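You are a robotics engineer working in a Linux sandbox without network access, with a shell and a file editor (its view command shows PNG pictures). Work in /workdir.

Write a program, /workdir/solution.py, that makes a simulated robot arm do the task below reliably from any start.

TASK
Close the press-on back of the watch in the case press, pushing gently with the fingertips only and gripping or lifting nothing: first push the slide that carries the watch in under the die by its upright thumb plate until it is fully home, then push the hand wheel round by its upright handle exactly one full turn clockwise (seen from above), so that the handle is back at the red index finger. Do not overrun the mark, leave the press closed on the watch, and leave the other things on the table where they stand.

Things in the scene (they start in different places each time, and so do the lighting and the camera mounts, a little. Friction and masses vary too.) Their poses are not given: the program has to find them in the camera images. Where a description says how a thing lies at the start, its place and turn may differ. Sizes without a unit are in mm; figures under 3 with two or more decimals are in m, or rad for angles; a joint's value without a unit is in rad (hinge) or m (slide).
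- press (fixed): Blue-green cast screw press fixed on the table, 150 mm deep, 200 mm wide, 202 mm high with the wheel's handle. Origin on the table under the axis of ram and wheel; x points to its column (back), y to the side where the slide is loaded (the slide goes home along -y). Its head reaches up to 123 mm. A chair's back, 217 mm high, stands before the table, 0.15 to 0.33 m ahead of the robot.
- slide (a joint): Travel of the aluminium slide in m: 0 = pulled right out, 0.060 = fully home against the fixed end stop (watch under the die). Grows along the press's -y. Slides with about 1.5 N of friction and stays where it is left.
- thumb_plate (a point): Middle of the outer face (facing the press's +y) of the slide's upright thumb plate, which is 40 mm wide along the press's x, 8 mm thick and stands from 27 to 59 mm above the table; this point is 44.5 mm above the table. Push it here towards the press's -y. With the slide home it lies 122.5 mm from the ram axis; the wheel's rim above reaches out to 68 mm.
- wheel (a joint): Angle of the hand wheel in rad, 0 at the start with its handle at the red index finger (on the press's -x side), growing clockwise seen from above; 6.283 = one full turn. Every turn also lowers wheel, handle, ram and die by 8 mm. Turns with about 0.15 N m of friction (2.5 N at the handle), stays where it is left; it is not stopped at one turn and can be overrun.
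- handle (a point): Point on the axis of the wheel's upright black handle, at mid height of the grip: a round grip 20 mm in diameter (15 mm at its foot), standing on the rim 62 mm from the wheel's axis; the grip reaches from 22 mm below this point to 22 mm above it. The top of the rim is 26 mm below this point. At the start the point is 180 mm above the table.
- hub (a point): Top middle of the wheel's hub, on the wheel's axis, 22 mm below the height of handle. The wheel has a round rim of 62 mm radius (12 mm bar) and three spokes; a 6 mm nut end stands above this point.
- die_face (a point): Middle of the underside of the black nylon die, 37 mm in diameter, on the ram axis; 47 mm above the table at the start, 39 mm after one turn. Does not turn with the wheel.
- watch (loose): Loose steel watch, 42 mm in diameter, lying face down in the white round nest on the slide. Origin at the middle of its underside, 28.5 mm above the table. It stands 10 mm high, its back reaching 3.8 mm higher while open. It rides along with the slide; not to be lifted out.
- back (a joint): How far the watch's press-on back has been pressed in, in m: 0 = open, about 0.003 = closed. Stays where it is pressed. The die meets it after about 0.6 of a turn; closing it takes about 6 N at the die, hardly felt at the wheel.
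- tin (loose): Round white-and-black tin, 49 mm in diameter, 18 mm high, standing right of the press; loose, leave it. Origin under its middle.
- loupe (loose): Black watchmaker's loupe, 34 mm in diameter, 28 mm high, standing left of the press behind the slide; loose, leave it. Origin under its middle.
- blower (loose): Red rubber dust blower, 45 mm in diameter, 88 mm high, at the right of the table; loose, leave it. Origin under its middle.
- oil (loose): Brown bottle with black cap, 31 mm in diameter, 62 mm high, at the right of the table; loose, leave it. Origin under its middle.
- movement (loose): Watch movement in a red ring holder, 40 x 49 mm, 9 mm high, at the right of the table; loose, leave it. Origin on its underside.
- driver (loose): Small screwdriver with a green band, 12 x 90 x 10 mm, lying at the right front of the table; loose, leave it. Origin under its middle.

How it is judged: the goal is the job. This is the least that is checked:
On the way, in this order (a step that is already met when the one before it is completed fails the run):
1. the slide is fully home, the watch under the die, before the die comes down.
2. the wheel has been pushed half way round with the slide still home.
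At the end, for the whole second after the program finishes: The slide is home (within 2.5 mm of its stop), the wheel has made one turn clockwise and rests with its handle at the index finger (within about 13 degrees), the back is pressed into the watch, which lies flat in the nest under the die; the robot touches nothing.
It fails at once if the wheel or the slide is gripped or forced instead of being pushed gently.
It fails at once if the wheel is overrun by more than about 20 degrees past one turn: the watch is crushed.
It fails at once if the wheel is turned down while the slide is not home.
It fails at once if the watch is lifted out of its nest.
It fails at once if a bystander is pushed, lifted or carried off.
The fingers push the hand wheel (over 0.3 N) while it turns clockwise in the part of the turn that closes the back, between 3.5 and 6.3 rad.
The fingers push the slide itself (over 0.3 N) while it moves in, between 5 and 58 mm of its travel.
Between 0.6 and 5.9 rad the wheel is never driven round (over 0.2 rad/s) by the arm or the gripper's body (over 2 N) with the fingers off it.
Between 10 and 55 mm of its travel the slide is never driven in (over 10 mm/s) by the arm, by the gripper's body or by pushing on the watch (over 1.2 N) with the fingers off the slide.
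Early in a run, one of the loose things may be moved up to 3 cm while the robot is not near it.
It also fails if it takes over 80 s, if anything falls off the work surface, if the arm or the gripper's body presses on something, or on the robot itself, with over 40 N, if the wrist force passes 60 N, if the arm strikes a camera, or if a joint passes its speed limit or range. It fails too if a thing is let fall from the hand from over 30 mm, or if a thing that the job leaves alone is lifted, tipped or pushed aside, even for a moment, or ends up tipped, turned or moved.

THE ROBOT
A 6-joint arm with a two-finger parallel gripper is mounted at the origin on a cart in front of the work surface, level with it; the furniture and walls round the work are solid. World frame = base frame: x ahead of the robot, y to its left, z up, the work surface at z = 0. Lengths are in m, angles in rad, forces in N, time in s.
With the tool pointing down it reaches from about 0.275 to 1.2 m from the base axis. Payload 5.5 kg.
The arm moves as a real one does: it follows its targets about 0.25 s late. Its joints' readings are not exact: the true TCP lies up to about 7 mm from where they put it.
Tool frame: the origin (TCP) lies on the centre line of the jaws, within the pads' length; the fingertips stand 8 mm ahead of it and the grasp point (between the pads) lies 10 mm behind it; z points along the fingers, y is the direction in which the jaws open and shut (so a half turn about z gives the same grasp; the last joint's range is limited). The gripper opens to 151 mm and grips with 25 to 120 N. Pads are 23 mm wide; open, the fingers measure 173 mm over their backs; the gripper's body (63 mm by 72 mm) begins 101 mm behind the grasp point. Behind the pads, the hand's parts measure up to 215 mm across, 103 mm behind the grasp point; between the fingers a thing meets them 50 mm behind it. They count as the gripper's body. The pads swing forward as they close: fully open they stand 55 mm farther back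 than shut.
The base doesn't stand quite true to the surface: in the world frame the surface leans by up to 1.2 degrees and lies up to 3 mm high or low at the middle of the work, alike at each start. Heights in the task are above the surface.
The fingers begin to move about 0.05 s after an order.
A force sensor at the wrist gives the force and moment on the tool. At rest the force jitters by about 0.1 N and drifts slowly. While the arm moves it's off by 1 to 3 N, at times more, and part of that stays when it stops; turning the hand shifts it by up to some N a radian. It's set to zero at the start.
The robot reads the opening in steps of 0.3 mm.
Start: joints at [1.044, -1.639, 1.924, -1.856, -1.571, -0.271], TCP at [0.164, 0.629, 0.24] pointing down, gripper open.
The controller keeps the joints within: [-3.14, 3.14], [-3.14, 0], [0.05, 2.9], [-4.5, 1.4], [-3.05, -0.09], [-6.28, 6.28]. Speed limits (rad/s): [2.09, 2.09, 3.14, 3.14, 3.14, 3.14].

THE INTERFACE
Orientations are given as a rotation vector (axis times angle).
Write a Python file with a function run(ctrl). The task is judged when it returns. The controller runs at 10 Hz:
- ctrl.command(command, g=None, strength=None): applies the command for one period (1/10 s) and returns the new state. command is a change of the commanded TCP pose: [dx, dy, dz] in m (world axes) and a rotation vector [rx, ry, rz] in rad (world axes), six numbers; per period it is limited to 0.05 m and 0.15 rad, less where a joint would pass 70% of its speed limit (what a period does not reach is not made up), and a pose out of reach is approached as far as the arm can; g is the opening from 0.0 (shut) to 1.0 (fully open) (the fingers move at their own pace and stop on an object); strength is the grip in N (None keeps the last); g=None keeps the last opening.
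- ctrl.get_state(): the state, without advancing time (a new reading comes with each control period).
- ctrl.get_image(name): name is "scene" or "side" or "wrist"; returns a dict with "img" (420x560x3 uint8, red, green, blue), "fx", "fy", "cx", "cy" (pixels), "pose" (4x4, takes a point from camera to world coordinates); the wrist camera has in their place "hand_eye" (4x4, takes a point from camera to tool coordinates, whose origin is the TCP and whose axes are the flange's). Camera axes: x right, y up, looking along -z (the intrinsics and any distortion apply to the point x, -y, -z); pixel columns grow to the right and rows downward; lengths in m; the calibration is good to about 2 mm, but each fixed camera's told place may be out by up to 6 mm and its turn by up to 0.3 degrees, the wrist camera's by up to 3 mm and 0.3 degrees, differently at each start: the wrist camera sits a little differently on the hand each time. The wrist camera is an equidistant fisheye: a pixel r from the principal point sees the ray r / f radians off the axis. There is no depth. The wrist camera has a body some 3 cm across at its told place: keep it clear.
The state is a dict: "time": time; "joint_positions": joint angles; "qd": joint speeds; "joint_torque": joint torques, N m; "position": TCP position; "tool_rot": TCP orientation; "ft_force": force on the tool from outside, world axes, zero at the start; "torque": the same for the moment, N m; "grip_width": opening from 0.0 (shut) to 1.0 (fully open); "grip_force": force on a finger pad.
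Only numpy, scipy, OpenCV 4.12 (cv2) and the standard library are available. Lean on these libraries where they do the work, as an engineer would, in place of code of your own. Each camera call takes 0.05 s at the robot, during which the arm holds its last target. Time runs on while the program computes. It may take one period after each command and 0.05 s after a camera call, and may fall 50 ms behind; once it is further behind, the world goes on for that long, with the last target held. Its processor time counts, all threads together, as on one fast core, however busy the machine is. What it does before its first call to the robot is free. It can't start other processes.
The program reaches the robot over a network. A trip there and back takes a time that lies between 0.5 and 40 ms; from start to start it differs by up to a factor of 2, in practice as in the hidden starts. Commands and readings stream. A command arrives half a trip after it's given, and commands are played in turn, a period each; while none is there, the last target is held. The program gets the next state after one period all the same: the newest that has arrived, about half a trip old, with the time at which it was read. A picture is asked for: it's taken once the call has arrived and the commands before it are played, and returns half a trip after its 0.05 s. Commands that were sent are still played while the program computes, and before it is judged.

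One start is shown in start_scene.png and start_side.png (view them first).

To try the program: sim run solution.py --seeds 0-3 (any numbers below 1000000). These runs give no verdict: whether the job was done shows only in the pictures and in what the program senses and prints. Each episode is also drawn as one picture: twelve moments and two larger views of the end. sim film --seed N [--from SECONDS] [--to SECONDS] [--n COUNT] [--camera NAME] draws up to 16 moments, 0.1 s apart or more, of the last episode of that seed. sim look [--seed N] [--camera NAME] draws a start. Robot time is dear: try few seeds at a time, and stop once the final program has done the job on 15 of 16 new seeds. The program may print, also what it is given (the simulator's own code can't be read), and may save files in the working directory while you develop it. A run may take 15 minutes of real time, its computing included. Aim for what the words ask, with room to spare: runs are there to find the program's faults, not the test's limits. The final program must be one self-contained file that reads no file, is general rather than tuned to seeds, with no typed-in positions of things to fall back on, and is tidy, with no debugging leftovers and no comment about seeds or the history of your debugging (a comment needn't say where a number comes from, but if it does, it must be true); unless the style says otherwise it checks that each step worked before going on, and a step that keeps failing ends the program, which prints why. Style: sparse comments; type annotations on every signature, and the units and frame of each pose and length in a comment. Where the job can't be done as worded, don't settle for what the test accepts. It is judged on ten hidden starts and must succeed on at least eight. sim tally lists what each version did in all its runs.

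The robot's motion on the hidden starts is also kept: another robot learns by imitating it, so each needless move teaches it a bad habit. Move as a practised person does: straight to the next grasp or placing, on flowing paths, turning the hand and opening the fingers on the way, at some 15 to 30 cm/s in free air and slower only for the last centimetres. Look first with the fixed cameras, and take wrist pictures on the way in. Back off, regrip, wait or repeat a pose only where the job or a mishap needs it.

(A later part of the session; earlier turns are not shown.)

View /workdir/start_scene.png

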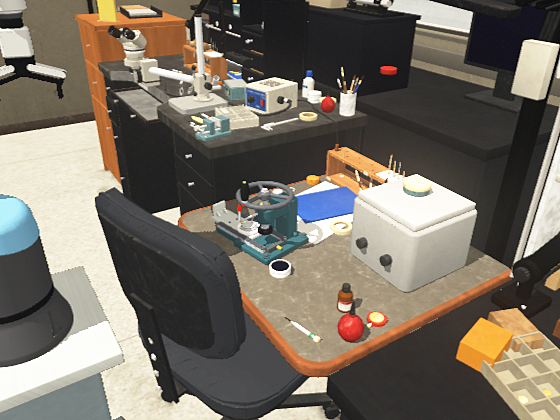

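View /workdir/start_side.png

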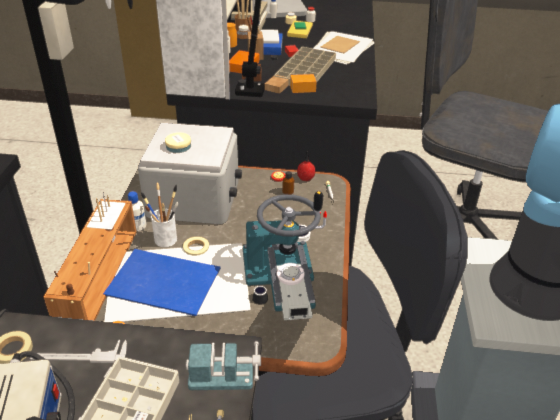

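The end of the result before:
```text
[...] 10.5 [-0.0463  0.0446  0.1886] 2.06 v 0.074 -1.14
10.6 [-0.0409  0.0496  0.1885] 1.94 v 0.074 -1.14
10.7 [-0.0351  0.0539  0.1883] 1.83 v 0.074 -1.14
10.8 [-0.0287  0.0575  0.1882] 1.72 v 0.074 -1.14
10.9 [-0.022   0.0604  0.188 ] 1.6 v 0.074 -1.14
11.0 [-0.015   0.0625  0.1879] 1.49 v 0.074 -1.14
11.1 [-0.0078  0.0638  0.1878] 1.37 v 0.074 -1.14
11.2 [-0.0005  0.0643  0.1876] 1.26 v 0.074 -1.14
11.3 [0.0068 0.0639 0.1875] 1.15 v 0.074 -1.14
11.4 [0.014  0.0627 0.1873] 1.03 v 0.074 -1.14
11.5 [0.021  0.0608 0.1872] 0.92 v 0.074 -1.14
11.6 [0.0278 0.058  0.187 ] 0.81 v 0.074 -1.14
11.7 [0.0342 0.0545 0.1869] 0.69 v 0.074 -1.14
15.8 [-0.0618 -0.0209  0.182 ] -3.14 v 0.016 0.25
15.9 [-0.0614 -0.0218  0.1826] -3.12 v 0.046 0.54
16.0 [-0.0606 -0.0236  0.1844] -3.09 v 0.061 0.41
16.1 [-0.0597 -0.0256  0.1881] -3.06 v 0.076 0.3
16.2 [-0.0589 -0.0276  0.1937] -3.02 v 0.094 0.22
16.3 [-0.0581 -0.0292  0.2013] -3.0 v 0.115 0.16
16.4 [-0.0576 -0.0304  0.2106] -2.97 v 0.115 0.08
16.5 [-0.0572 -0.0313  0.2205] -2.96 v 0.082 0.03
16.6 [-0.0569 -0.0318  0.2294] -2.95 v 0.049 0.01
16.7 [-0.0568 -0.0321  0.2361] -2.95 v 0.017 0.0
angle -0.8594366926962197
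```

```bash
cd /workdir; cat solution.py rec.txt > dev.py; sim run dev.py --seeds 0-1
```

```text
seed 0: ran (18.82 s, 0.17 s of it while the program computed)
  peaks (forces smoothed over 0.04 s; joint_speed as a share of its limit): {'wrist_N': 19.05, 'joint_speed': 0.54}
  printed:
    [ 0.5566 -0.0328  0.0016  0.0025  0.0069  0.4628]
    True [-0.0003  0.1344  0.0487] [ 0.5638 -0.038   0.0045 -0.0056  0.0119  0.4695]
    gap 0.00011430821425352972
    True
    [ 0.5627 -0.0406  0.0065 -0.0018  0.0087  0.4678]
    True
    [ 0.5632 -0.0422  0.005   0.0015  0.0066  0.4671]
    True
    angle 354.3743962884145
    /workdir/logs/527_8857.pkl
seed 1: ran (18.35 s, 0.15 s of it while the program computed)
  peaks (forces smoothed over 0.04 s; joint_speed as a share of its limit): {'wrist_N': 12.52, 'joint_speed': 0.53}
  printed:
    [0.5668 0.013  0.0051 0.0045 0.0028 0.4712]
    True [-0.0003  0.1356  0.0487] [ 0.5729  0.0117  0.0093 -0.0065  0.0065  0.4784]
    gap None
    True
    [ 0.5733  0.0095  0.0101 -0.004   0.0052  0.4773]
    True
    [ 0.5743  0.007   0.0091 -0.0001  0.0035  0.4766]
    True
    angle 352.655522903022
    /workdir/logs/689_8674.pkl
seed 0 drawn, picture: /workdir/pics/film_13_0.png
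seed 1 drawn, picture: /workdir/pics/film_13_1.png
2 run
```

View /workdir/pics/film_13_0.png

```bash
cd /workdir; cat > lg.py <<'E'
import pickle,sys,numpy as np,cv2,solution as S
from scipy.spatial.transform import Rotation as R
np.set_printoptions(precision=1,suppress=True,linewidth=200)
ev=pickle.load(open(sys.argv[1],'rb'));P=np.array(eval(sys.argv[2]));t0,t1=map(float,sys.argv[3:5])
c=None;t=0
for k,a,s in ev:
    if k=='img':
        if t0<t<t1:print('img',a)
        continue
    if c is None:c=np.array(s['position'])
    if k=='cmd':c=c+a[:3]
    t=s['time']
    if t0<t<t1:print(k[0],round(t,3),S.to_press(P,c)*1e3,S.to_press(P,s['position'])*1e3,'Ftool',R.from_rotvec(s['tool_rot']).inv().apply(s['ft_force']),round(s['grip_force'],1))
W=[s['img'] for k,a,s in ev if k=='img'][2:]
W+=[W[0]*0]*(-len(W)%3)
cv2.imwrite('v.png',np.vstack([np.hstack(W[i:i+3]) for i in range(0,len(W),3)])[...,::-1])
E
python3 lg.py logs/527_8857.pkl "[0.5638,-0.038,0.0045,-0.0056,0.0119,0.4695]" 2.5 20;
```

View /workdir/v.png

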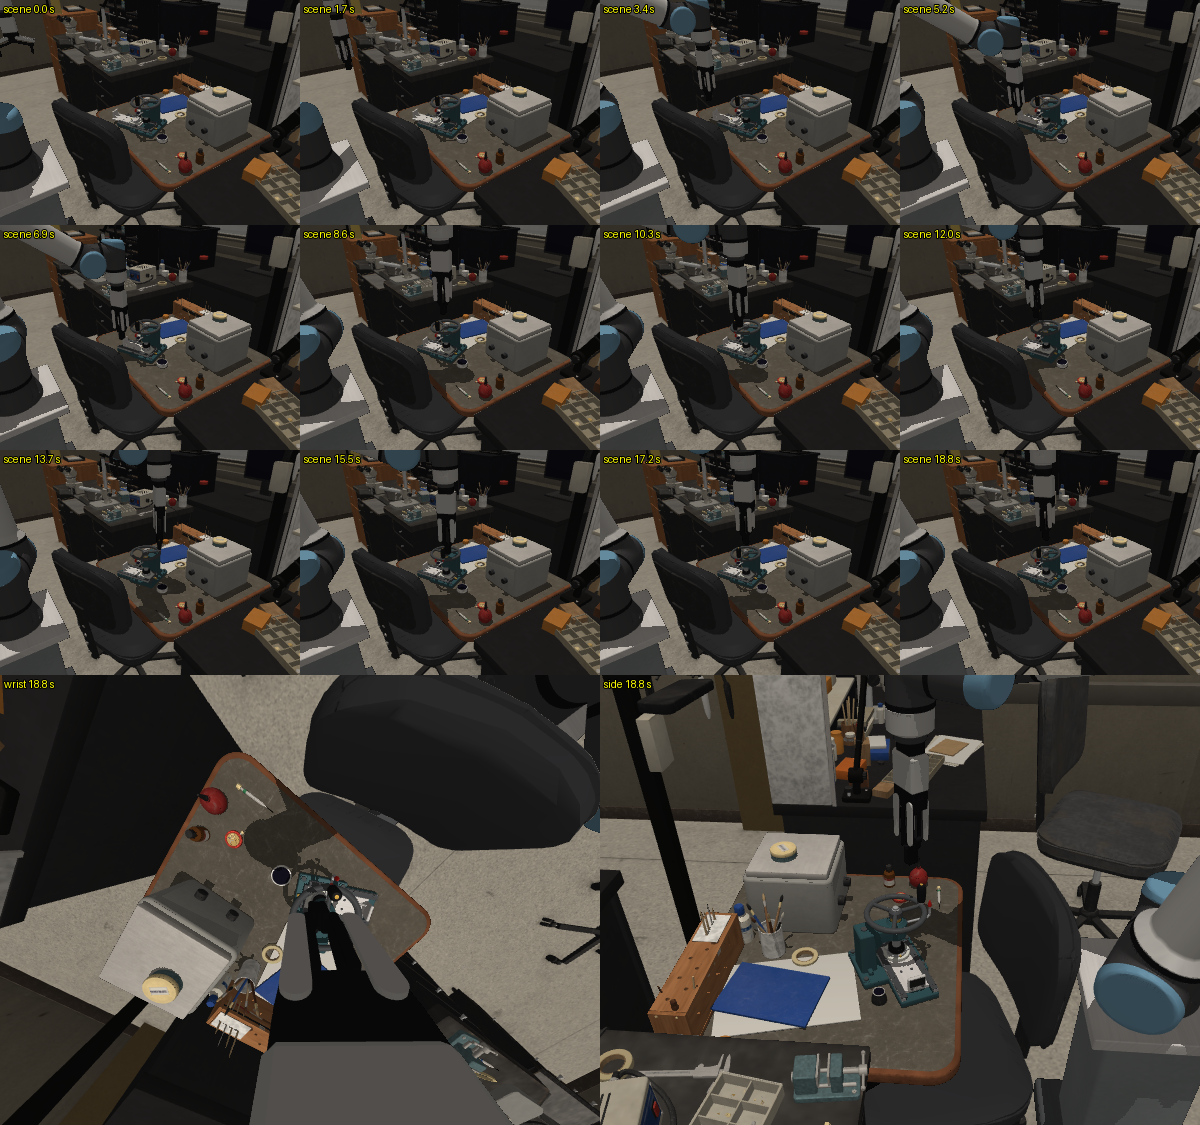

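```text
c 2.517 [ -9.2 278.2 204.2] [-14.2 348.9 216.4] Ftool [ 1.9 -1.1  0.5] 0.0
c 2.617 [ -6.7 253.5 196.5] [-11.7 322.8 212.4] Ftool [ 1.  -0.7  0.2] 0.0
c 2.717 [ -4.5 231.5 184.2] [ -9.2 297.2 207.1] Ftool [-0.2  1.7  1.6] 0.0
img wrist
s 2.808 [ -4.5 231.5 184.2] [ -6.9 274.5 200.6] Ftool [ 0.1 -1.5  0.6] 0.0
c 2.908 [ -0.8 220.  163.6] [ -5.4 254.7 193.2] Ftool [ 0.4 -2.3  0.3] 0.0
c 3.008 [  0.9 217.  141.4] [ -3.6 240.6 184.7] Ftool [ 3.2 -1.8 -1.2] 0.0
c 3.108 [  1.9 215.  120.6] [ -1.5 230.1 170.9] Ftool [-0.8 -0.3 -0.5] 0.0
c 3.208 [  2.5 213.6 101.9] [  0.3 223.  153.4] Ftool [ 1.7 -1.4 -0.2] 0.0
c 3.308 [  2.8 212.4  86. ] [  1.7 218.5 134.5] Ftool [ 0.5 -2.1  0.5] 0.0
img wrist
s 3.392 [  2.8 212.4  86. ] [  2.4 216.  119. ] Ftool [ 1.7 -0.5 -0. ] 0.0
c 3.492 [  1.7 213.2  71.9] [  2.6 214.3 103.7] Ftool [0.6 0.4 1.3] 0.0
c 3.592 [  1.  212.6  61.4] [  2.7 213.4  92. ] Ftool [0.9 0.2 0.1] 0.0
c 3.692 [  0.6 210.7  53.9] [  2.3 213.   80.5] Ftool [ 1.3 -0.6  0. ] 0.0
c 3.792 [  0.4 207.3  49.8] [  1.8 212.4  70. ] Ftool [ 1.2 -0.8  0.1] 0.0
c 3.892 [  0.2 203.1  49.3] [  1.2 210.9  61.6] Ftool [ 0.6 -0.2  1.2] 0.0
c 3.992 [  0.2 199.5  49.2] [  0.7 208.6  55.7] Ftool [ 0.9  0.7 -0. ] 0.0
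c 4.092 [  0.1 196.2  49.1] [  0.5 205.4  52.5] Ftool [ 0.9 -0.2  0.3] 0.0
c 4.192 [  0.1 193.1  49.1] [  0.3 202.   50.7] Ftool [ 0.8 -0.6  0.2] 0.0
c 4.292 [  0.1 190.1  49.1] [  0.2 198.7  49.9] Ftool [ 0.9 -0.1  0.3] 0.0
c 4.392 [  0.  187.2  49.1] [  0.2 195.5  49.5] Ftool [1.3 0.3 0.6] 0.0
c 4.492 [  0.  184.2  49.1] [  0.2 192.5  49.3] Ftool [ 0.9  1.8 -1.2] 0.8
c 4.592 [  0.  180.9  49. ] [  0.1 189.5  49.2] Ftool [ 1.1  1.3 -1. ] 0.8
c 4.692 [  0.  177.4  49. ] [  0.1 186.4  49.1] Ftool [ 2.   1.2 -1.6] 0.8
c 4.792 [  0.  173.3  49. ] [  0.1 183.2  49.1] Ftool [ 1.9  1.5 -1. ] 0.8
c 4.892 [  0.  168.5  49. ] [  0.  179.8  49. ] Ftool [ 1.6  1.4 -1.1] 0.8
c 4.992 [  0.  163.1  49. ] [ -0.  175.9  49. ] Ftool [ 1.4  1.3 -0.7] 0.8
c 5.092 [  0.  157.6  49. ] [ -0.1 171.5  49. ] Ftool [2.3 1.8 0.3] 0.9
c 5.192 [  0.  152.5  49. ] [ -0.1 166.7  48.9] Ftool [3.3 0.8 0.1] 0.9
c 5.292 [  0.  147.9  49. ] [ -0.2 161.6  48.9] Ftool [2.2 0.9 0.9] 0.8
c 5.392 [  0.  144.1  49. ] [ -0.2 156.6  48.8] Ftool [2.2 2.2 1.5] 0.8
c 5.492 [  0. 141.  49.] [ -0.2 151.9  48.8] Ftool [2.4 1.  0.8] 0.8
c 5.592 [  0.  138.6  49. ] [ -0.2 147.8  48.8] Ftool [2.5 2.  1. ] 0.8
c 5.692 [  0.  136.9  49. ] [ -0.2 144.2  48.8] Ftool [1.9 1.1 0.8] 0.8
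c 5.792 [  0. 136.  49.] [ -0.2 141.4  48.8] Ftool [1.9 0.8 1. ] 0.8
c 5.892 [  0.  135.3  49. ] [ -0.2 139.2  48.8] Ftool [1.9 0.9 1.1] 0.8
c 5.992 [  0.  134.6  49. ] [ -0.2 137.6  48.8] Ftool [1.3 1.4 1.3] 0.8
c 6.092 [  0.  133.9  49. ] [ -0.2 136.5  48.8] Ftool [1.4 1.6 1.7] 0.8
c 6.192 [  0.  133.2  49. ] [ -0.2 135.6  48.8] Ftool [1.8 1.3 1.6] 0.8
c 6.292 [  0.  132.5  49. ] [ -0.2 134.8  48.8] Ftool [2.1 1.9 1.7] 1.2
c 6.392 [  0.  131.8  49. ] [ -0.2 134.4  48.7] Ftool [ 2.3  9.2 -3.7] 4.7
c 6.492 [  0.  133.7  49.2] [ -0.2 134.2  48.6] Ftool [ 3.5 16.  -8.9] 8.1
c 6.592 [  0.  138.8  52. ] [ -0.2 134.3  48.7] Ftool [ 2.9 14.6 -7.1] 7.4
c 6.692 [  0.  143.1  59.5] [ -0.3 135.   49.3] Ftool [0.3 0.4 1.5] 0.4
c 6.792 [  0.  145.7  70.7] [ -0.  137.1  52.2] Ftool [ 1.3 -0.5  1. ] 0.0
c 6.892 [  0.  146.7  85.6] [ -0.  140.4  57.6] Ftool [ 0.9 -0.3 -0.3] 0.0
c 6.992 [  0.  146.7 104.4] [  0.  143.   66.3] Ftool [ 0.9 -0.4  0.6] 0.0
c 7.092 [  0.  146.3 127.1] [  0.2 144.7  78.6] Ftool [1.2 0.7 0.1] 0.0
img wrist
s 7.175 [  0.  146.3 127.1] [  0.4 145.4  91.7] Ftool [ 1.2  0.8 -0. ] 0.0
c 7.275 [  0.  145.6 152.8] [  0.7 145.5 107.5] Ftool [ 1.  -0.6  0.5] 0.0
c 7.375 [  0.  144.6 180.1] [  0.5 145.7 122.1] Ftool [ 0.4 -0.2  1.2] 0.0
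c 7.475 [ -1.  141.1 207.5] [  0.6 145.2 141.2] Ftool [0.9 0.9 0.8] 0.0
c 7.575 [ -6.7 127.4 230.4] [  0.7 143.8 164.1] Ftool [-0.3  0.5  2. ] 0.0
c 7.675 [-16.7 104.7 242.3] [ -0.5 139.3 188.5] Ftool [1.7 1.7 0.3] 0.0
c 7.775 [-28.   79.6 245. ] [ -4.5 129.  210.4] Ftool [ 0.3  1.6 -0.8] 0.0
img wrist
s 7.858 [-28.   79.6 245. ] [-10.1 115.8 224.2] Ftool [-0.5 -0.2 -2.6] 0.0
c 7.958 [-39.9  53.2 245.8] [-17.5  99.7 234.5] Ftool [ 1.1  0.2 -0.6] 0.0
c 8.058 [-49.2  27.3 246.2] [-24.7  84.2 240.1] Ftool [0.3 1.2 0.4] 0.0
c 8.158 [-54.8   3.5 246.4] [-32.9  64.8 243.2] Ftool [ 2.2  0.6 -0.1] 0.0
c 8.258 [-55.6 -16.7 246.3] [-40.8  42.8 244.8] Ftool [ 0.6 -1.3  0.2] 0.0
c 8.358 [-54.8 -32.2 241.9] [-46.9  20.7 245.7] Ftool [ 3.2 -2.2 -0.4] 0.0
img wrist
s 8.45 [-54.8 -32.2 241.9] [-50.3   1.8 245.4] Ftool [ 2.9 -0.3 -0.6] 0.0
c 8.55 [-54.7 -41.3 231.9] [-52.5 -14.1 244. ] Ftool [ 1.4 -1.5  0.2] 0.0
c 8.65 [-54.8 -44.2 221.4] [-53.5 -25.1 241.1] Ftool [ 2.7 -2.   0.5] 0.0
c 8.75 [-55.  -44.5 211.9] [-54.  -33.5 235.1] Ftool [-0.1 -1.2 -0.6] 0.0
c 8.85 [-55.6 -43.7 203.5] [-54.4 -38.8 227. ] Ftool [1.4 0.5 0.7] 0.0
c 8.95 [-56.8 -41.9 196.7] [-54.8 -41.6 218.5] Ftool [3.  0.1 0.4] 0.0
c 9.05 [-58.7 -39.  192.2] [-55.4 -42.4 210.1] Ftool [ 2.3 -0.3  0. ] 0.0
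c 9.15 [-60.8 -35.8 190.4] [-56.4 -41.7 202.9] Ftool [ 0.4 -0.7 -0. ] 0.0
c 9.25 [-62.4 -33.1 190.1] [-57.8 -39.8 197.4] Ftool [ 1.  -0.5  0.1] 0.0
c 9.35 [-63.7 -30.4 190. ] [-59.5 -37.4 193.9] Ftool [ 0.4 -0.7  0.7] 0.0
c 9.45 [-64.8 -27.7 190. ] [-61.1 -34.8 191.9] Ftool [ 1.  -0.2 -0.4] 0.0
c 9.55 [-65.8 -24.9 189.9] [-62.5 -32.2 190.9] Ftool [ 0.8 -0.6  0.7] 0.0
c 9.65 [-66.6 -22.  189.9] [-63.8 -29.5 190.5] Ftool [ 0.9 -1.6 -0.1] 0.0
c 9.75 [-67.4 -19.1 189.8] [-64.9 -26.8 190.2] Ftool [ 1.2 -0.9  0.2] 0.0
c 9.85 [-68.  -16.1 189.8] [-65.8 -24.  190. ] Ftool [ 0.9 -0.4 -0.5] 0.0
c 9.95 [-68.5 -12.5 189.7] [-66.7 -21.1 189.9] Ftool [ 1.2 -0.1  0.4] 0.0
c 10.05 [-68.9  -8.5 189.7] [-67.4 -18.2 189.9] Ftool [ 1.5 -2.1  1.3] 1.4
c 10.15 [-69.   -3.8 189.6] [-68.2 -14.9 189.9] Ftool [ 3.2 -2.9  0.5] 1.7
c 10.25 [-68.7   1.6 189.5] [-68.7 -11.1 189.8] Ftool [ 4.9 -3.4 -0.2] 1.7
c 10.35 [-67.8   7.7 189.4] [-68.9  -6.8 189.7] Ftool [ 4.1 -5.2  0.3] 1.7
c 10.45 [-66.1  14.6 189.4] [-68.7  -1.8 189.6] Ftool [ 4.1 -3.2  0.3] 1.8
c 10.55 [-63.5  21.5 189.3] [-68.1   3.9 189.5] Ftool [ 3.3 -4.6 -1.2] 1.8
c 10.65 [-60.2  28.1 189.2] [-66.8  10.2 189.4] Ftool [ 2.9 -5.3 -1.5] 1.8
c 10.75 [-56.1  34.3 189.1] [-64.7  16.7 189.3] Ftool [ 3.7 -5.7 -2. ] 1.8
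c 10.85 [-51.3  40.  189. ] [-62.   23.2 189.2] Ftool [ 3.9 -5.4 -0.2] 1.7
c 10.95 [-46.   45.2 188.9] [-58.4  29.5 189.1] Ftool [ 1.8 -4.4 -1. ] 1.7
c 11.05 [-40.   49.6 188.9] [-54.2  35.4 189. ] Ftool [ 1.7 -2.9 -1.9] 1.7
c 11.15 [-33.6  53.4 188.8] [-49.3  40.8 189. ] Ftool [ 3.4 -4.5 -1.5] 1.6
c 11.25 [-26.9  56.4 188.7] [-43.8  45.6 188.9] Ftool [ 1.9 -3.3 -2.6] 1.6
c 11.35 [-19.8  58.7 188.6] [-37.8  49.7 188.9] Ftool [ 0.1 -4.4 -1.9] 1.5
c 11.45 [-12.5  60.1 188.5] [-31.3  53.1 188.9] Ftool [-2.8 -3.8  0.9] 1.4
c 11.55 [ -5.1  60.7 188.4] [-24.6  55.8 188.8] Ftool [-1.9 -3.8 -0.1] 1.4
c 11.65 [  2.3  60.4 188.3] [-17.7  57.8 188.7] Ftool [-2.7 -2.9 -1.7] 1.4
c 11.75 [  9.7  59.3 188.2] [-10.5  59.1 188.6] Ftool [-3.8 -3.5 -0.6] 1.4
c 11.85 [ 16.8  57.4 188.1] [ -3.2  59.4 188.4] Ftool [-3.2 -4.  -1. ] 1.4
c 11.95 [ 23.8  54.7 188. ] [  4.   59.  188.3] Ftool [-3.2 -1.3  0.4] 1.4
c 12.05 [ 30.3  51.2 187.9] [ 11.2  57.8 188.2] Ftool [-1.9 -3.3  1.2] 1.4
c 12.15 [ 36.4  46.9 187.8] [ 18.1  55.7 188. ] Ftool [-2.4 -1.7  0.3] 1.4
c 12.25 [ 42.   42.1 187.6] [ 24.9  52.8 187.9] Ftool [-1.  -3.7 -0.1] 1.4
c 12.35 [ 47.   36.6 187.5] [ 31.2  49.3 187.8] Ftool [-1.1 -2.8  0.3] 1.4
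c 12.45 [ 51.4  30.6 187.3] [ 37.1  45.  187.6] Ftool [-2.9 -4.7 -1.1] 1.4
c 12.55 [ 55.   24.1 187.2] [ 42.4  40.  187.4] Ftool [-1.4 -3.9 -1. ] 1.4
c 12.65 [ 57.9  17.2 187. ] [ 47.2  34.5 187.3] Ftool [-1.9 -3.1 -0.4] 1.4
c 12.75 [ 60.   10.1 186.8] [ 51.3  28.5 187.1] Ftool [-3.6 -3.4 -1. ] 1.4
c 12.85 [ 61.2   2.8 186.7] [ 54.7  22.1 186.9] Ftool [-2.9 -3.2 -0.2] 1.4
c 12.95 [ 61.6  -4.6 186.5] [ 57.4  15.3 186.8] Ftool [-2.6 -1.7 -0.9] 1.4
c 13.05 [ 61.2 -12.  186.3] [ 59.2   8.2 186.6] Ftool [-2.1 -1.8 -0.2] 1.3
c 13.15 [ 59.9 -19.3 186.1] [ 60.3   1.  186.4] Ftool [-1.2 -1.7  0.5] 1.3
c 13.25 [ 57.9 -26.5 185.9] [ 60.5  -6.3 186.2] Ftool [-1.9 -2.8  0.6] 1.3
c 13.35 [ 55.  -33.3 185.7] [ 59.9 -13.6 186. ] Ftool [-0.7 -2.3 -0. ] 1.3
c 13.45 [ 51.3 -39.8 185.5] [ 58.4 -20.7 185.8] Ftool [-2.3 -3.7 -1.1] 1.3
c 13.55 [ 47.  -45.8 185.3] [ 56.2 -27.7 185.5] Ftool [-2.3 -3.2  0.8] 1.3
c 13.65 [ 42.  -51.3 185.1] [ 53.1 -34.3 185.4] Ftool [-2.4 -1.8  1.7] 1.3
c 13.75 [ 36.4 -56.2 184.9] [ 49.4 -40.6 185.2] Ftool [-1.6 -2.9  1.2] 1.3
c 13.85 [ 30.3 -60.4 184.6] [ 44.9 -46.4 184.9] Ftool [-1.7 -2.   1.7] 1.4
c 13.95 [ 23.7 -63.9 184.4] [ 39.8 -51.7 184.7] Ftool [-1.2 -1.2  2.1] 1.4
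c 14.05 [ 16.8 -66.6 184.2] [ 34.2 -56.5 184.6] Ftool [ 0.1 -3.   3. ] 1.5
c 14.15 [  9.7 -68.5 184. ] [ 28.1 -60.6 184.5] Ftool [ 0.5 -3.8  3.2] 1.6
c 14.25 [  2.3 -69.6 183.8] [ 21.6 -64.  184.4] Ftool [ 3.3 -3.5  3.2] 1.7
c 14.35 [ -5.1 -69.9 183.6] [ 14.7 -66.6 184.3] Ftool [ 3.3 -3.9  2.4] 1.8
c 14.45 [-12.5 -69.3 183.4] [  7.6 -68.4 184.2] Ftool [ 3.4 -3.6  2.5] 1.8
c 14.55 [-19.8 -67.8 183.3] [  0.3 -69.3 184.1] Ftool [ 4.2 -4.2  1.7] 1.9
c 14.65 [-26.9 -65.6 183.1] [ -7.  -69.4 184. ] Ftool [ 4.7 -3.3  0.7] 1.9
c 14.75 [-33.6 -62.6 182.9] [-14.3 -68.6 183.8] Ftool [ 4.9 -3.8  0.6] 2.0
c 14.85 [-40.  -58.8 182.7] [-21.5 -67.  183.7] Ftool [ 4.4 -3.1  1.5] 2.0
c 14.95 [-46.  -54.3 182.6] [-28.4 -64.6 183.5] Ftool [ 5.2 -3.5  0.6] 2.0
c 15.05 [-51.2 -49.3 182.4] [-35.  -61.4 183.4] Ftool [ 5.8 -3.7 -0.8] 2.0
c 15.15 [-55.2 -44.7 182.3] [-41.2 -57.5 183.2] Ftool [ 4.2 -2.6  0.4] 2.0
c 15.25 [-58.1 -40.6 182.2] [-46.7 -53.1 183. ] Ftool [ 3.7 -3.9  0.4] 1.9
c 15.35 [-60.4 -36.9 182.1] [-51.3 -48.6 182.8] Ftool [ 4.7 -4.7  1.1] 1.9
c 15.45 [-62.  -33.8 182.1] [-55.  -44.3 182.7] Ftool [ 3.2 -3.7 -0.9] 1.8
c 15.55 [-63.3 -31.1 182. ] [-57.9 -40.4 182.5] Ftool [ 5.  -4.4  0.3] 1.8
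c 15.65 [-64.3 -28.8 182. ] [-60.1 -36.9 182.4] Ftool [ 3.7 -5.2  0.2] 1.7
c 15.75 [-65.  -26.9 181.9] [-61.9 -33.9 182.3] Ftool [ 3.2 -4.5 -0.3] 1.7
c 15.85 [-65.4 -25.8 181.9] [-63.2 -31.3 182.3] Ftool [ 3.8 -3.5 -0.3] 1.7
c 15.95 [-65.7 -24.9 181.9] [-64.2 -29.2 182.2] Ftool [ 3.3 -3.  -0.4] 1.6
c 16.05 [-65.7 -24.9 181.9] [-64.9 -27.6 182.2] Ftool [ 3.8 -3.9 -0.6] 1.6
c 16.15 [-65.7 -24.9 181.9] [-65.4 -26.4 182.1] Ftool [ 3.6 -3.5 -0.3] 1.6
c 16.25 [-65.7 -24.9 181.9] [-65.6 -25.9 182.1] Ftool [ 3.6 -3.8 -0.7] 1.6
c 16.35 [-65.  -26.4 182.2] [-65.7 -25.6 182.1] Ftool [ 4.  -3.4 -0.9] 1.5
c 16.45 [-63.6 -29.7 185.1] [-65.7 -25.7 182.1] Ftool [ 3.4 -2.3  0.1] 1.0
c 16.55 [-62.6 -32.2 190.6] [-65.1 -26.4 182.7] Ftool [1.  0.3 0.6] 0.0
c 16.65 [-61.8 -34.  197.9] [-64.2 -28.2 184.8] Ftool [ 1.  -0.   0.5] 0.0
c 16.75 [-61.3 -35.4 207.2] [-63.3 -30.3 188.8] Ftool [1.1 0.1 0.4] 0.0
c 16.85 [-61.  -36.4 218.6] [-62.5 -32.3 194.7] Ftool [ 0.8 -0.8 -0. ] 0.0
c 16.95 [-60.8 -36.9 230.1] [-61.8 -33.9 202.6] Ftool [ 1.5 -1.1  1.1] 0.0
c 17.05 [-60.8 -37.1 238.3] [-61.3 -35.2 212.1] Ftool [ 0.8 -1.1 -0.5] 0.0
c 17.15 [-60.8 -37.2 243.2] [-60.9 -36.2 222. ] Ftool [ 0.8  0.6 -0.8] 0.0
c 17.25 [-60.8 -37.2 244.9] [-60.7 -36.7 230.6] Ftool [ 1.4 -0.4 -0.5] 0.0
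img side
s 17.333 [-60.8 -37.2 244.9] [-60.7 -37.  236.1] Ftool [ 1.  -0.4  0.2] 0.0
img scene
s 17.417 [-60.8 -37.2 244.9] [-60.7 -37.1 239.9] Ftool [ 1.3 -0.2  0.7] 0.0
img wrist
s 17.5 [-60.8 -37.2 244.9] [-60.7 -37.1 242.1] Ftool [ 1.4 -0.4  0.3] 0.0
```

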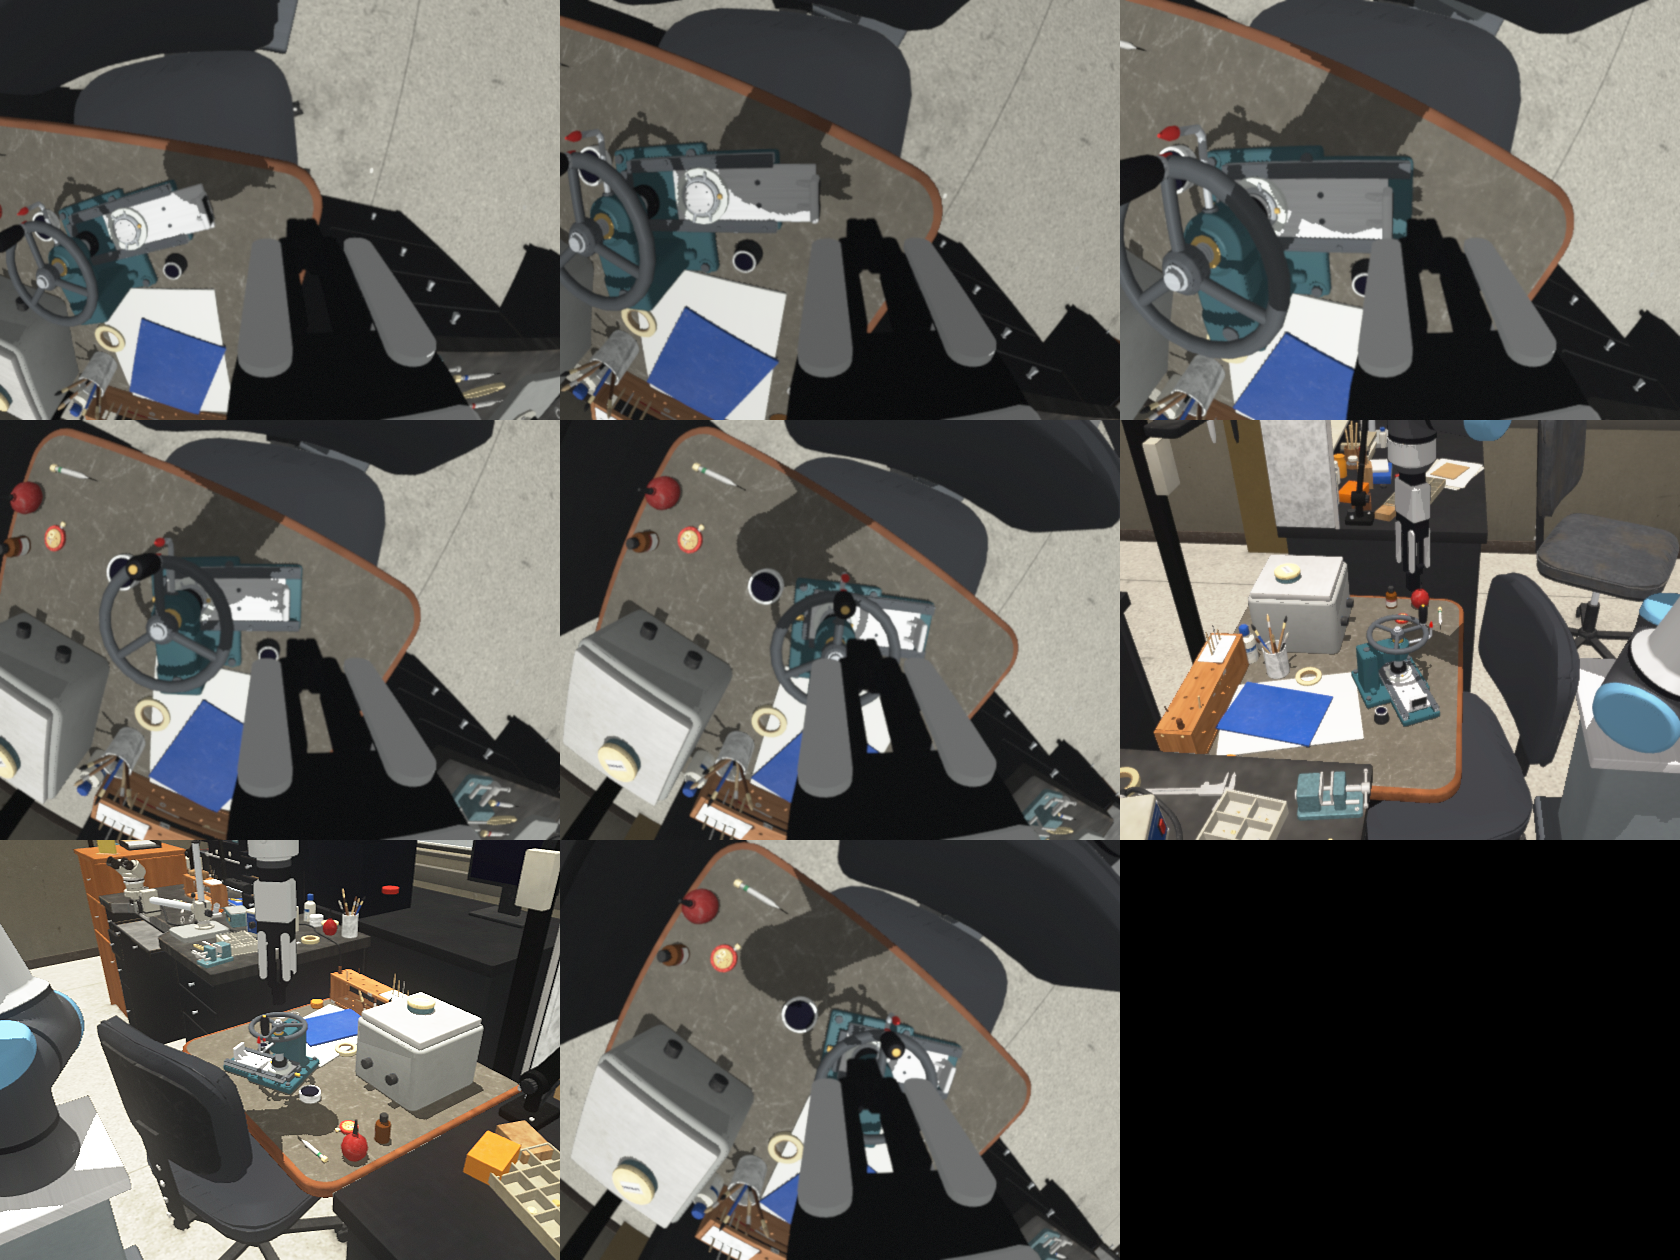

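```bash
cd /workdir; cat > tm.py <<'E'
import pickle,glob,numpy as np,cv2,solution as S
from scipy.spatial.transform import Rotation as R
np.set_printoptions(precision=1,suppress=True,linewidth=200)
class Rep:
    def __init__(s,ev):s.ev=ev;s.i=0
    def get_image(s,n):return s.ev[s.i][2]
    def get_state(s):return s.ev[s.i+1][2]
for f in sorted(glob.glob('logs/*')):
  ev=pickle.load(open(f,'rb'));I=[i for i,e in enumerate(ev) if e[0]=='img']
  print(f,[round(ev[i+1][2]['time']-ev[i-1][2]['time'],3) for i in I])
  for dl in (0,.015,.03,.04,.05,.06,.075):
    def tae(b,a):
        share=1-dl/(a['time']-b['time']);first,last=R.from_rotvec(b["tool_rot"]),R.from_rotvec(a["tool_rot"])
        pose=np.eye(4);pose[:3,:3]=(R.from_rotvec(share*(last*first.inv()).as_rotvec())*first).as_matrix();pose[:3,3]=(1-share)*b["position"]+share*a["position"];return pose
    S.tool_at_exposure=tae
    rb=S.Robot.__new__(S.Robot);rb.ctrl=Rep(ev)
    def look(k): rb.ctrl.i=I[k];rb.state=ev[I[k]-1][2];return rb.look(ev[I[k]][1])
    T=S.PressTracker([look(0),look(1)])
    for k in (2,3):T.refine(look(k),(S.CAP,S.INDEX,S.NUT,*S.HOLES))
    p1=T.pose.copy();g=T.slide_gap(look(4))
    for k in (4,5,6):T.refine(look(k),(S.CAP,S.INDEX,S.NUT))
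    e=np.concatenate([np.linalg.norm(v.project(S.to_world(T.pose,[m.point for m in s]))-list(s.values()),axis=1) for v,s in T.sightings.items() if v.name=='wrist'])
    print(dl,p1*1e3,T.pose*1e3,g,len(e),'rms',np.sqrt(np.mean(e**2)).round(2),np.median(e).round(2))
E
python3 tm.py; python3 lg.py logs/689_8674.pkl "[0.5729,0.0117,0.0093,-0.0065,0.0065,0.4784]" 3.8 6.6
```

View /workdir/v.png

```text
logs/527_8857.pkl [0.067, 0.083, 0.092, 0.083, 0.083, 0.083, 0.092, 0.083, 0.083, 0.083]
0 [563.8 -38.    4.5  -5.6  11.9 469.5] [562.9 -40.   10.4   5.7   2.1 467.8] 0.00011430821425352972 14 rms 9.03 8.57
0.015 [562.9 -37.7   5.6   2.1   7.9 465.7] [562.2 -38.8  10.1   7.    1.7 466.7] 0.0002960256486147424 14 rms 6.52 6.33
0.03 [562.  -37.2   7.1   5.    5.7 459.1] [561.5 -37.8   9.9   7.9   0.7 462.7] 0.00024085189493229707 15 rms 4.14 4.31
0.04 [561.5 -36.6   8.3   7.1   4.7 457.2] [561.1 -37.    9.6   9.3   0.7 460.3] 0.00010218212115722505 15 rms 2.48 2.42
0.05 [560.2 -36.1   9.4   8.5   4.  455.3] [560.5 -36.    9.8  10.3  -0.  458.9] -0.0003410166766937609 15 rms 1.14 0.69
0.06 [558.4 -35.6  10.2  11.1   3.3 453.8] [559.5 -34.9   9.7  12.1   0.6 456.7] -0.0010392423838796292 15 rms 1.5 1.3
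0.075 [555.7 -34.5  11.3  15.2   2.4 452.9] [558.1 -32.9   8.3  14.8   1.4 455.1] -0.00239872533907985 15 rms 4.01 2.92
logs/689_8674.pkl [0.058, 0.075, 0.067, 0.075, 0.067, 0.067, 0.075, 0.067, 0.075, 0.067]
0 [572.9  11.7   9.3  -6.5   6.5 478.4] [573.   10.6  15.    7.8   1.3 471.6] None 12 rms 8.16 7.79
0.015 [573.5  12.1   9.6  -3.2   6.2 478.8] [572.3   9.9  11.4   4.    4.4 472.5] None 13 rms 6.29 6.25
0.03 [573.   12.6   9.7   2.3   3.7 473.6] [572.2  11.2  10.9   9.4   1.3 471.4] None 13 rms 3.43 3.3
0.04 [572.3  12.9  10.1   7.    2.7 469.7] [571.9  12.   10.1  12.6   0.7 467.6] None 13 rms 1.7 1.59
0.05 [570.6  13.3  10.1  13.4   0.9 465.6] [571.1  12.9   9.4  13.9   0.8 462.8] None 13 rms 0.7 0.45
0.06 [568.5  13.7  10.   19.9  -0.6 461.8] [570.6  13.5   8.7  13.5   0.9 458.1] None 13 rms 1.81 1.45
0.075 [565.7  14.4   9.8  29.4  -2.4 456.1] [570.3  14.2   7.4  14.9   0.2 452.1] None 13 rms 4.33 3.52
c 3.825 [  0.8 199.6  49. ] [  3.6 206.7  54.6] Ftool [-0.5  1.2  1.1] 0.0
c 3.925 [  0.5 196.4  49. ] [  2.3 204.1  51.7] Ftool [0.2 1.2 0.7] 0.0
c 4.025 [  0.3 193.3  49. ] [  1.5 201.2  50.3] Ftool [0.4 1.5 0.4] 0.0
c 4.125 [  0.2 190.4  49. ] [  1.  198.1  49.6] Ftool [-0.3  0.8  0.3] 0.0
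c 4.225 [  0.1 187.5  49. ] [  0.7 195.1  49.3] Ftool [-1.1  1.6 -0.3] 0.7
c 4.325 [  0.1 184.4  49. ] [  0.6 192.1  49.2] Ftool [-1.9  2.6 -0.8] 0.8
c 4.425 [  0.1 181.2  49. ] [  0.4 189.2  49.1] Ftool [-1.4  2.1 -0.6] 0.8
c 4.525 [  0.1 177.7  49. ] [  0.4 186.1  49.1] Ftool [-2.6  2.2  0. ] 0.8
c 4.625 [  0.  173.7  49. ] [  0.3 183.   49. ] Ftool [-2.3  2.1  0.1] 0.8
c 4.725 [  0.  168.9  49. ] [  0.2 179.5  49. ] Ftool [-1.9  2.5  0.3] 0.8
c 4.825 [  0.  163.5  49. ] [  0.2 175.6  49. ] Ftool [-2.   2.9  1. ] 0.8
c 4.925 [  0.  157.9  49. ] [  0.1 171.1  48.9] Ftool [-1.   2.8  1.6] 0.9
c 5.025 [  0.  152.7  49. ] [  0.  166.2  48.9] Ftool [-0.8  2.3  1.3] 0.9
c 5.125 [  0.  148.1  49. ] [ -0.  161.   48.8] Ftool [-1.   2.2  1. ] 0.8
c 5.225 [  0.  144.2  49. ] [ -0.1 156.   48.8] Ftool [-1.   3.1  1.4] 0.8
c 5.325 [  0. 141.  49.] [ -0.1 151.4  48.8] Ftool [0.4 2.8 1.1] 0.8
c 5.425 [  0.  138.6  49. ] [ -0.1 147.2  48.8] Ftool [0.3 2.1 1.9] 0.8
c 5.525 [  0.  136.9  49. ] [ -0.2 143.8  48.8] Ftool [-0.1  2.1  1. ] 0.8
c 5.625 [  0. 136.  49.] [ -0.2 141.   48.7] Ftool [0.7 2.9 1.3] 0.8
c 5.725 [  0.  135.3  49. ] [ -0.2 138.9  48.7] Ftool [0.5 2.6 1.5] 0.8
c 5.825 [  0.  134.6  49. ] [ -0.2 137.4  48.7] Ftool [0.6 2.3 1.3] 0.8
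c 5.925 [  0.  133.9  49. ] [ -0.2 136.3  48.8] Ftool [0.6 2.8 1.6] 0.8
c 6.025 [  0.  133.2  49. ] [ -0.2 135.5  48.7] Ftool [ 0.6  6.6 -0. ] 2.8
c 6.125 [  0.  135.1  49.2] [ -0.2 135.3  48.6] Ftool [ 1.3 12.9 -4.7] 6.0
c 6.225 [  0.  140.2  52. ] [ -0.2 135.5  48.7] Ftool [ 0.1 10.1 -1. ] 4.5
c 6.325 [  0.  144.5  59.5] [ -0.2 136.3  49.7] Ftool [0.2 0.8 0.7] 0.0
c 6.425 [  0.  147.1  70.7] [ -0.1 139.   52.8] Ftool [-1.1  1.1  0.4] 0.0
c 6.525 [  0.  148.1  85.6] [ -0.  142.2  58.7] Ftool [-0.6  0.3  0.7] 0.0
```

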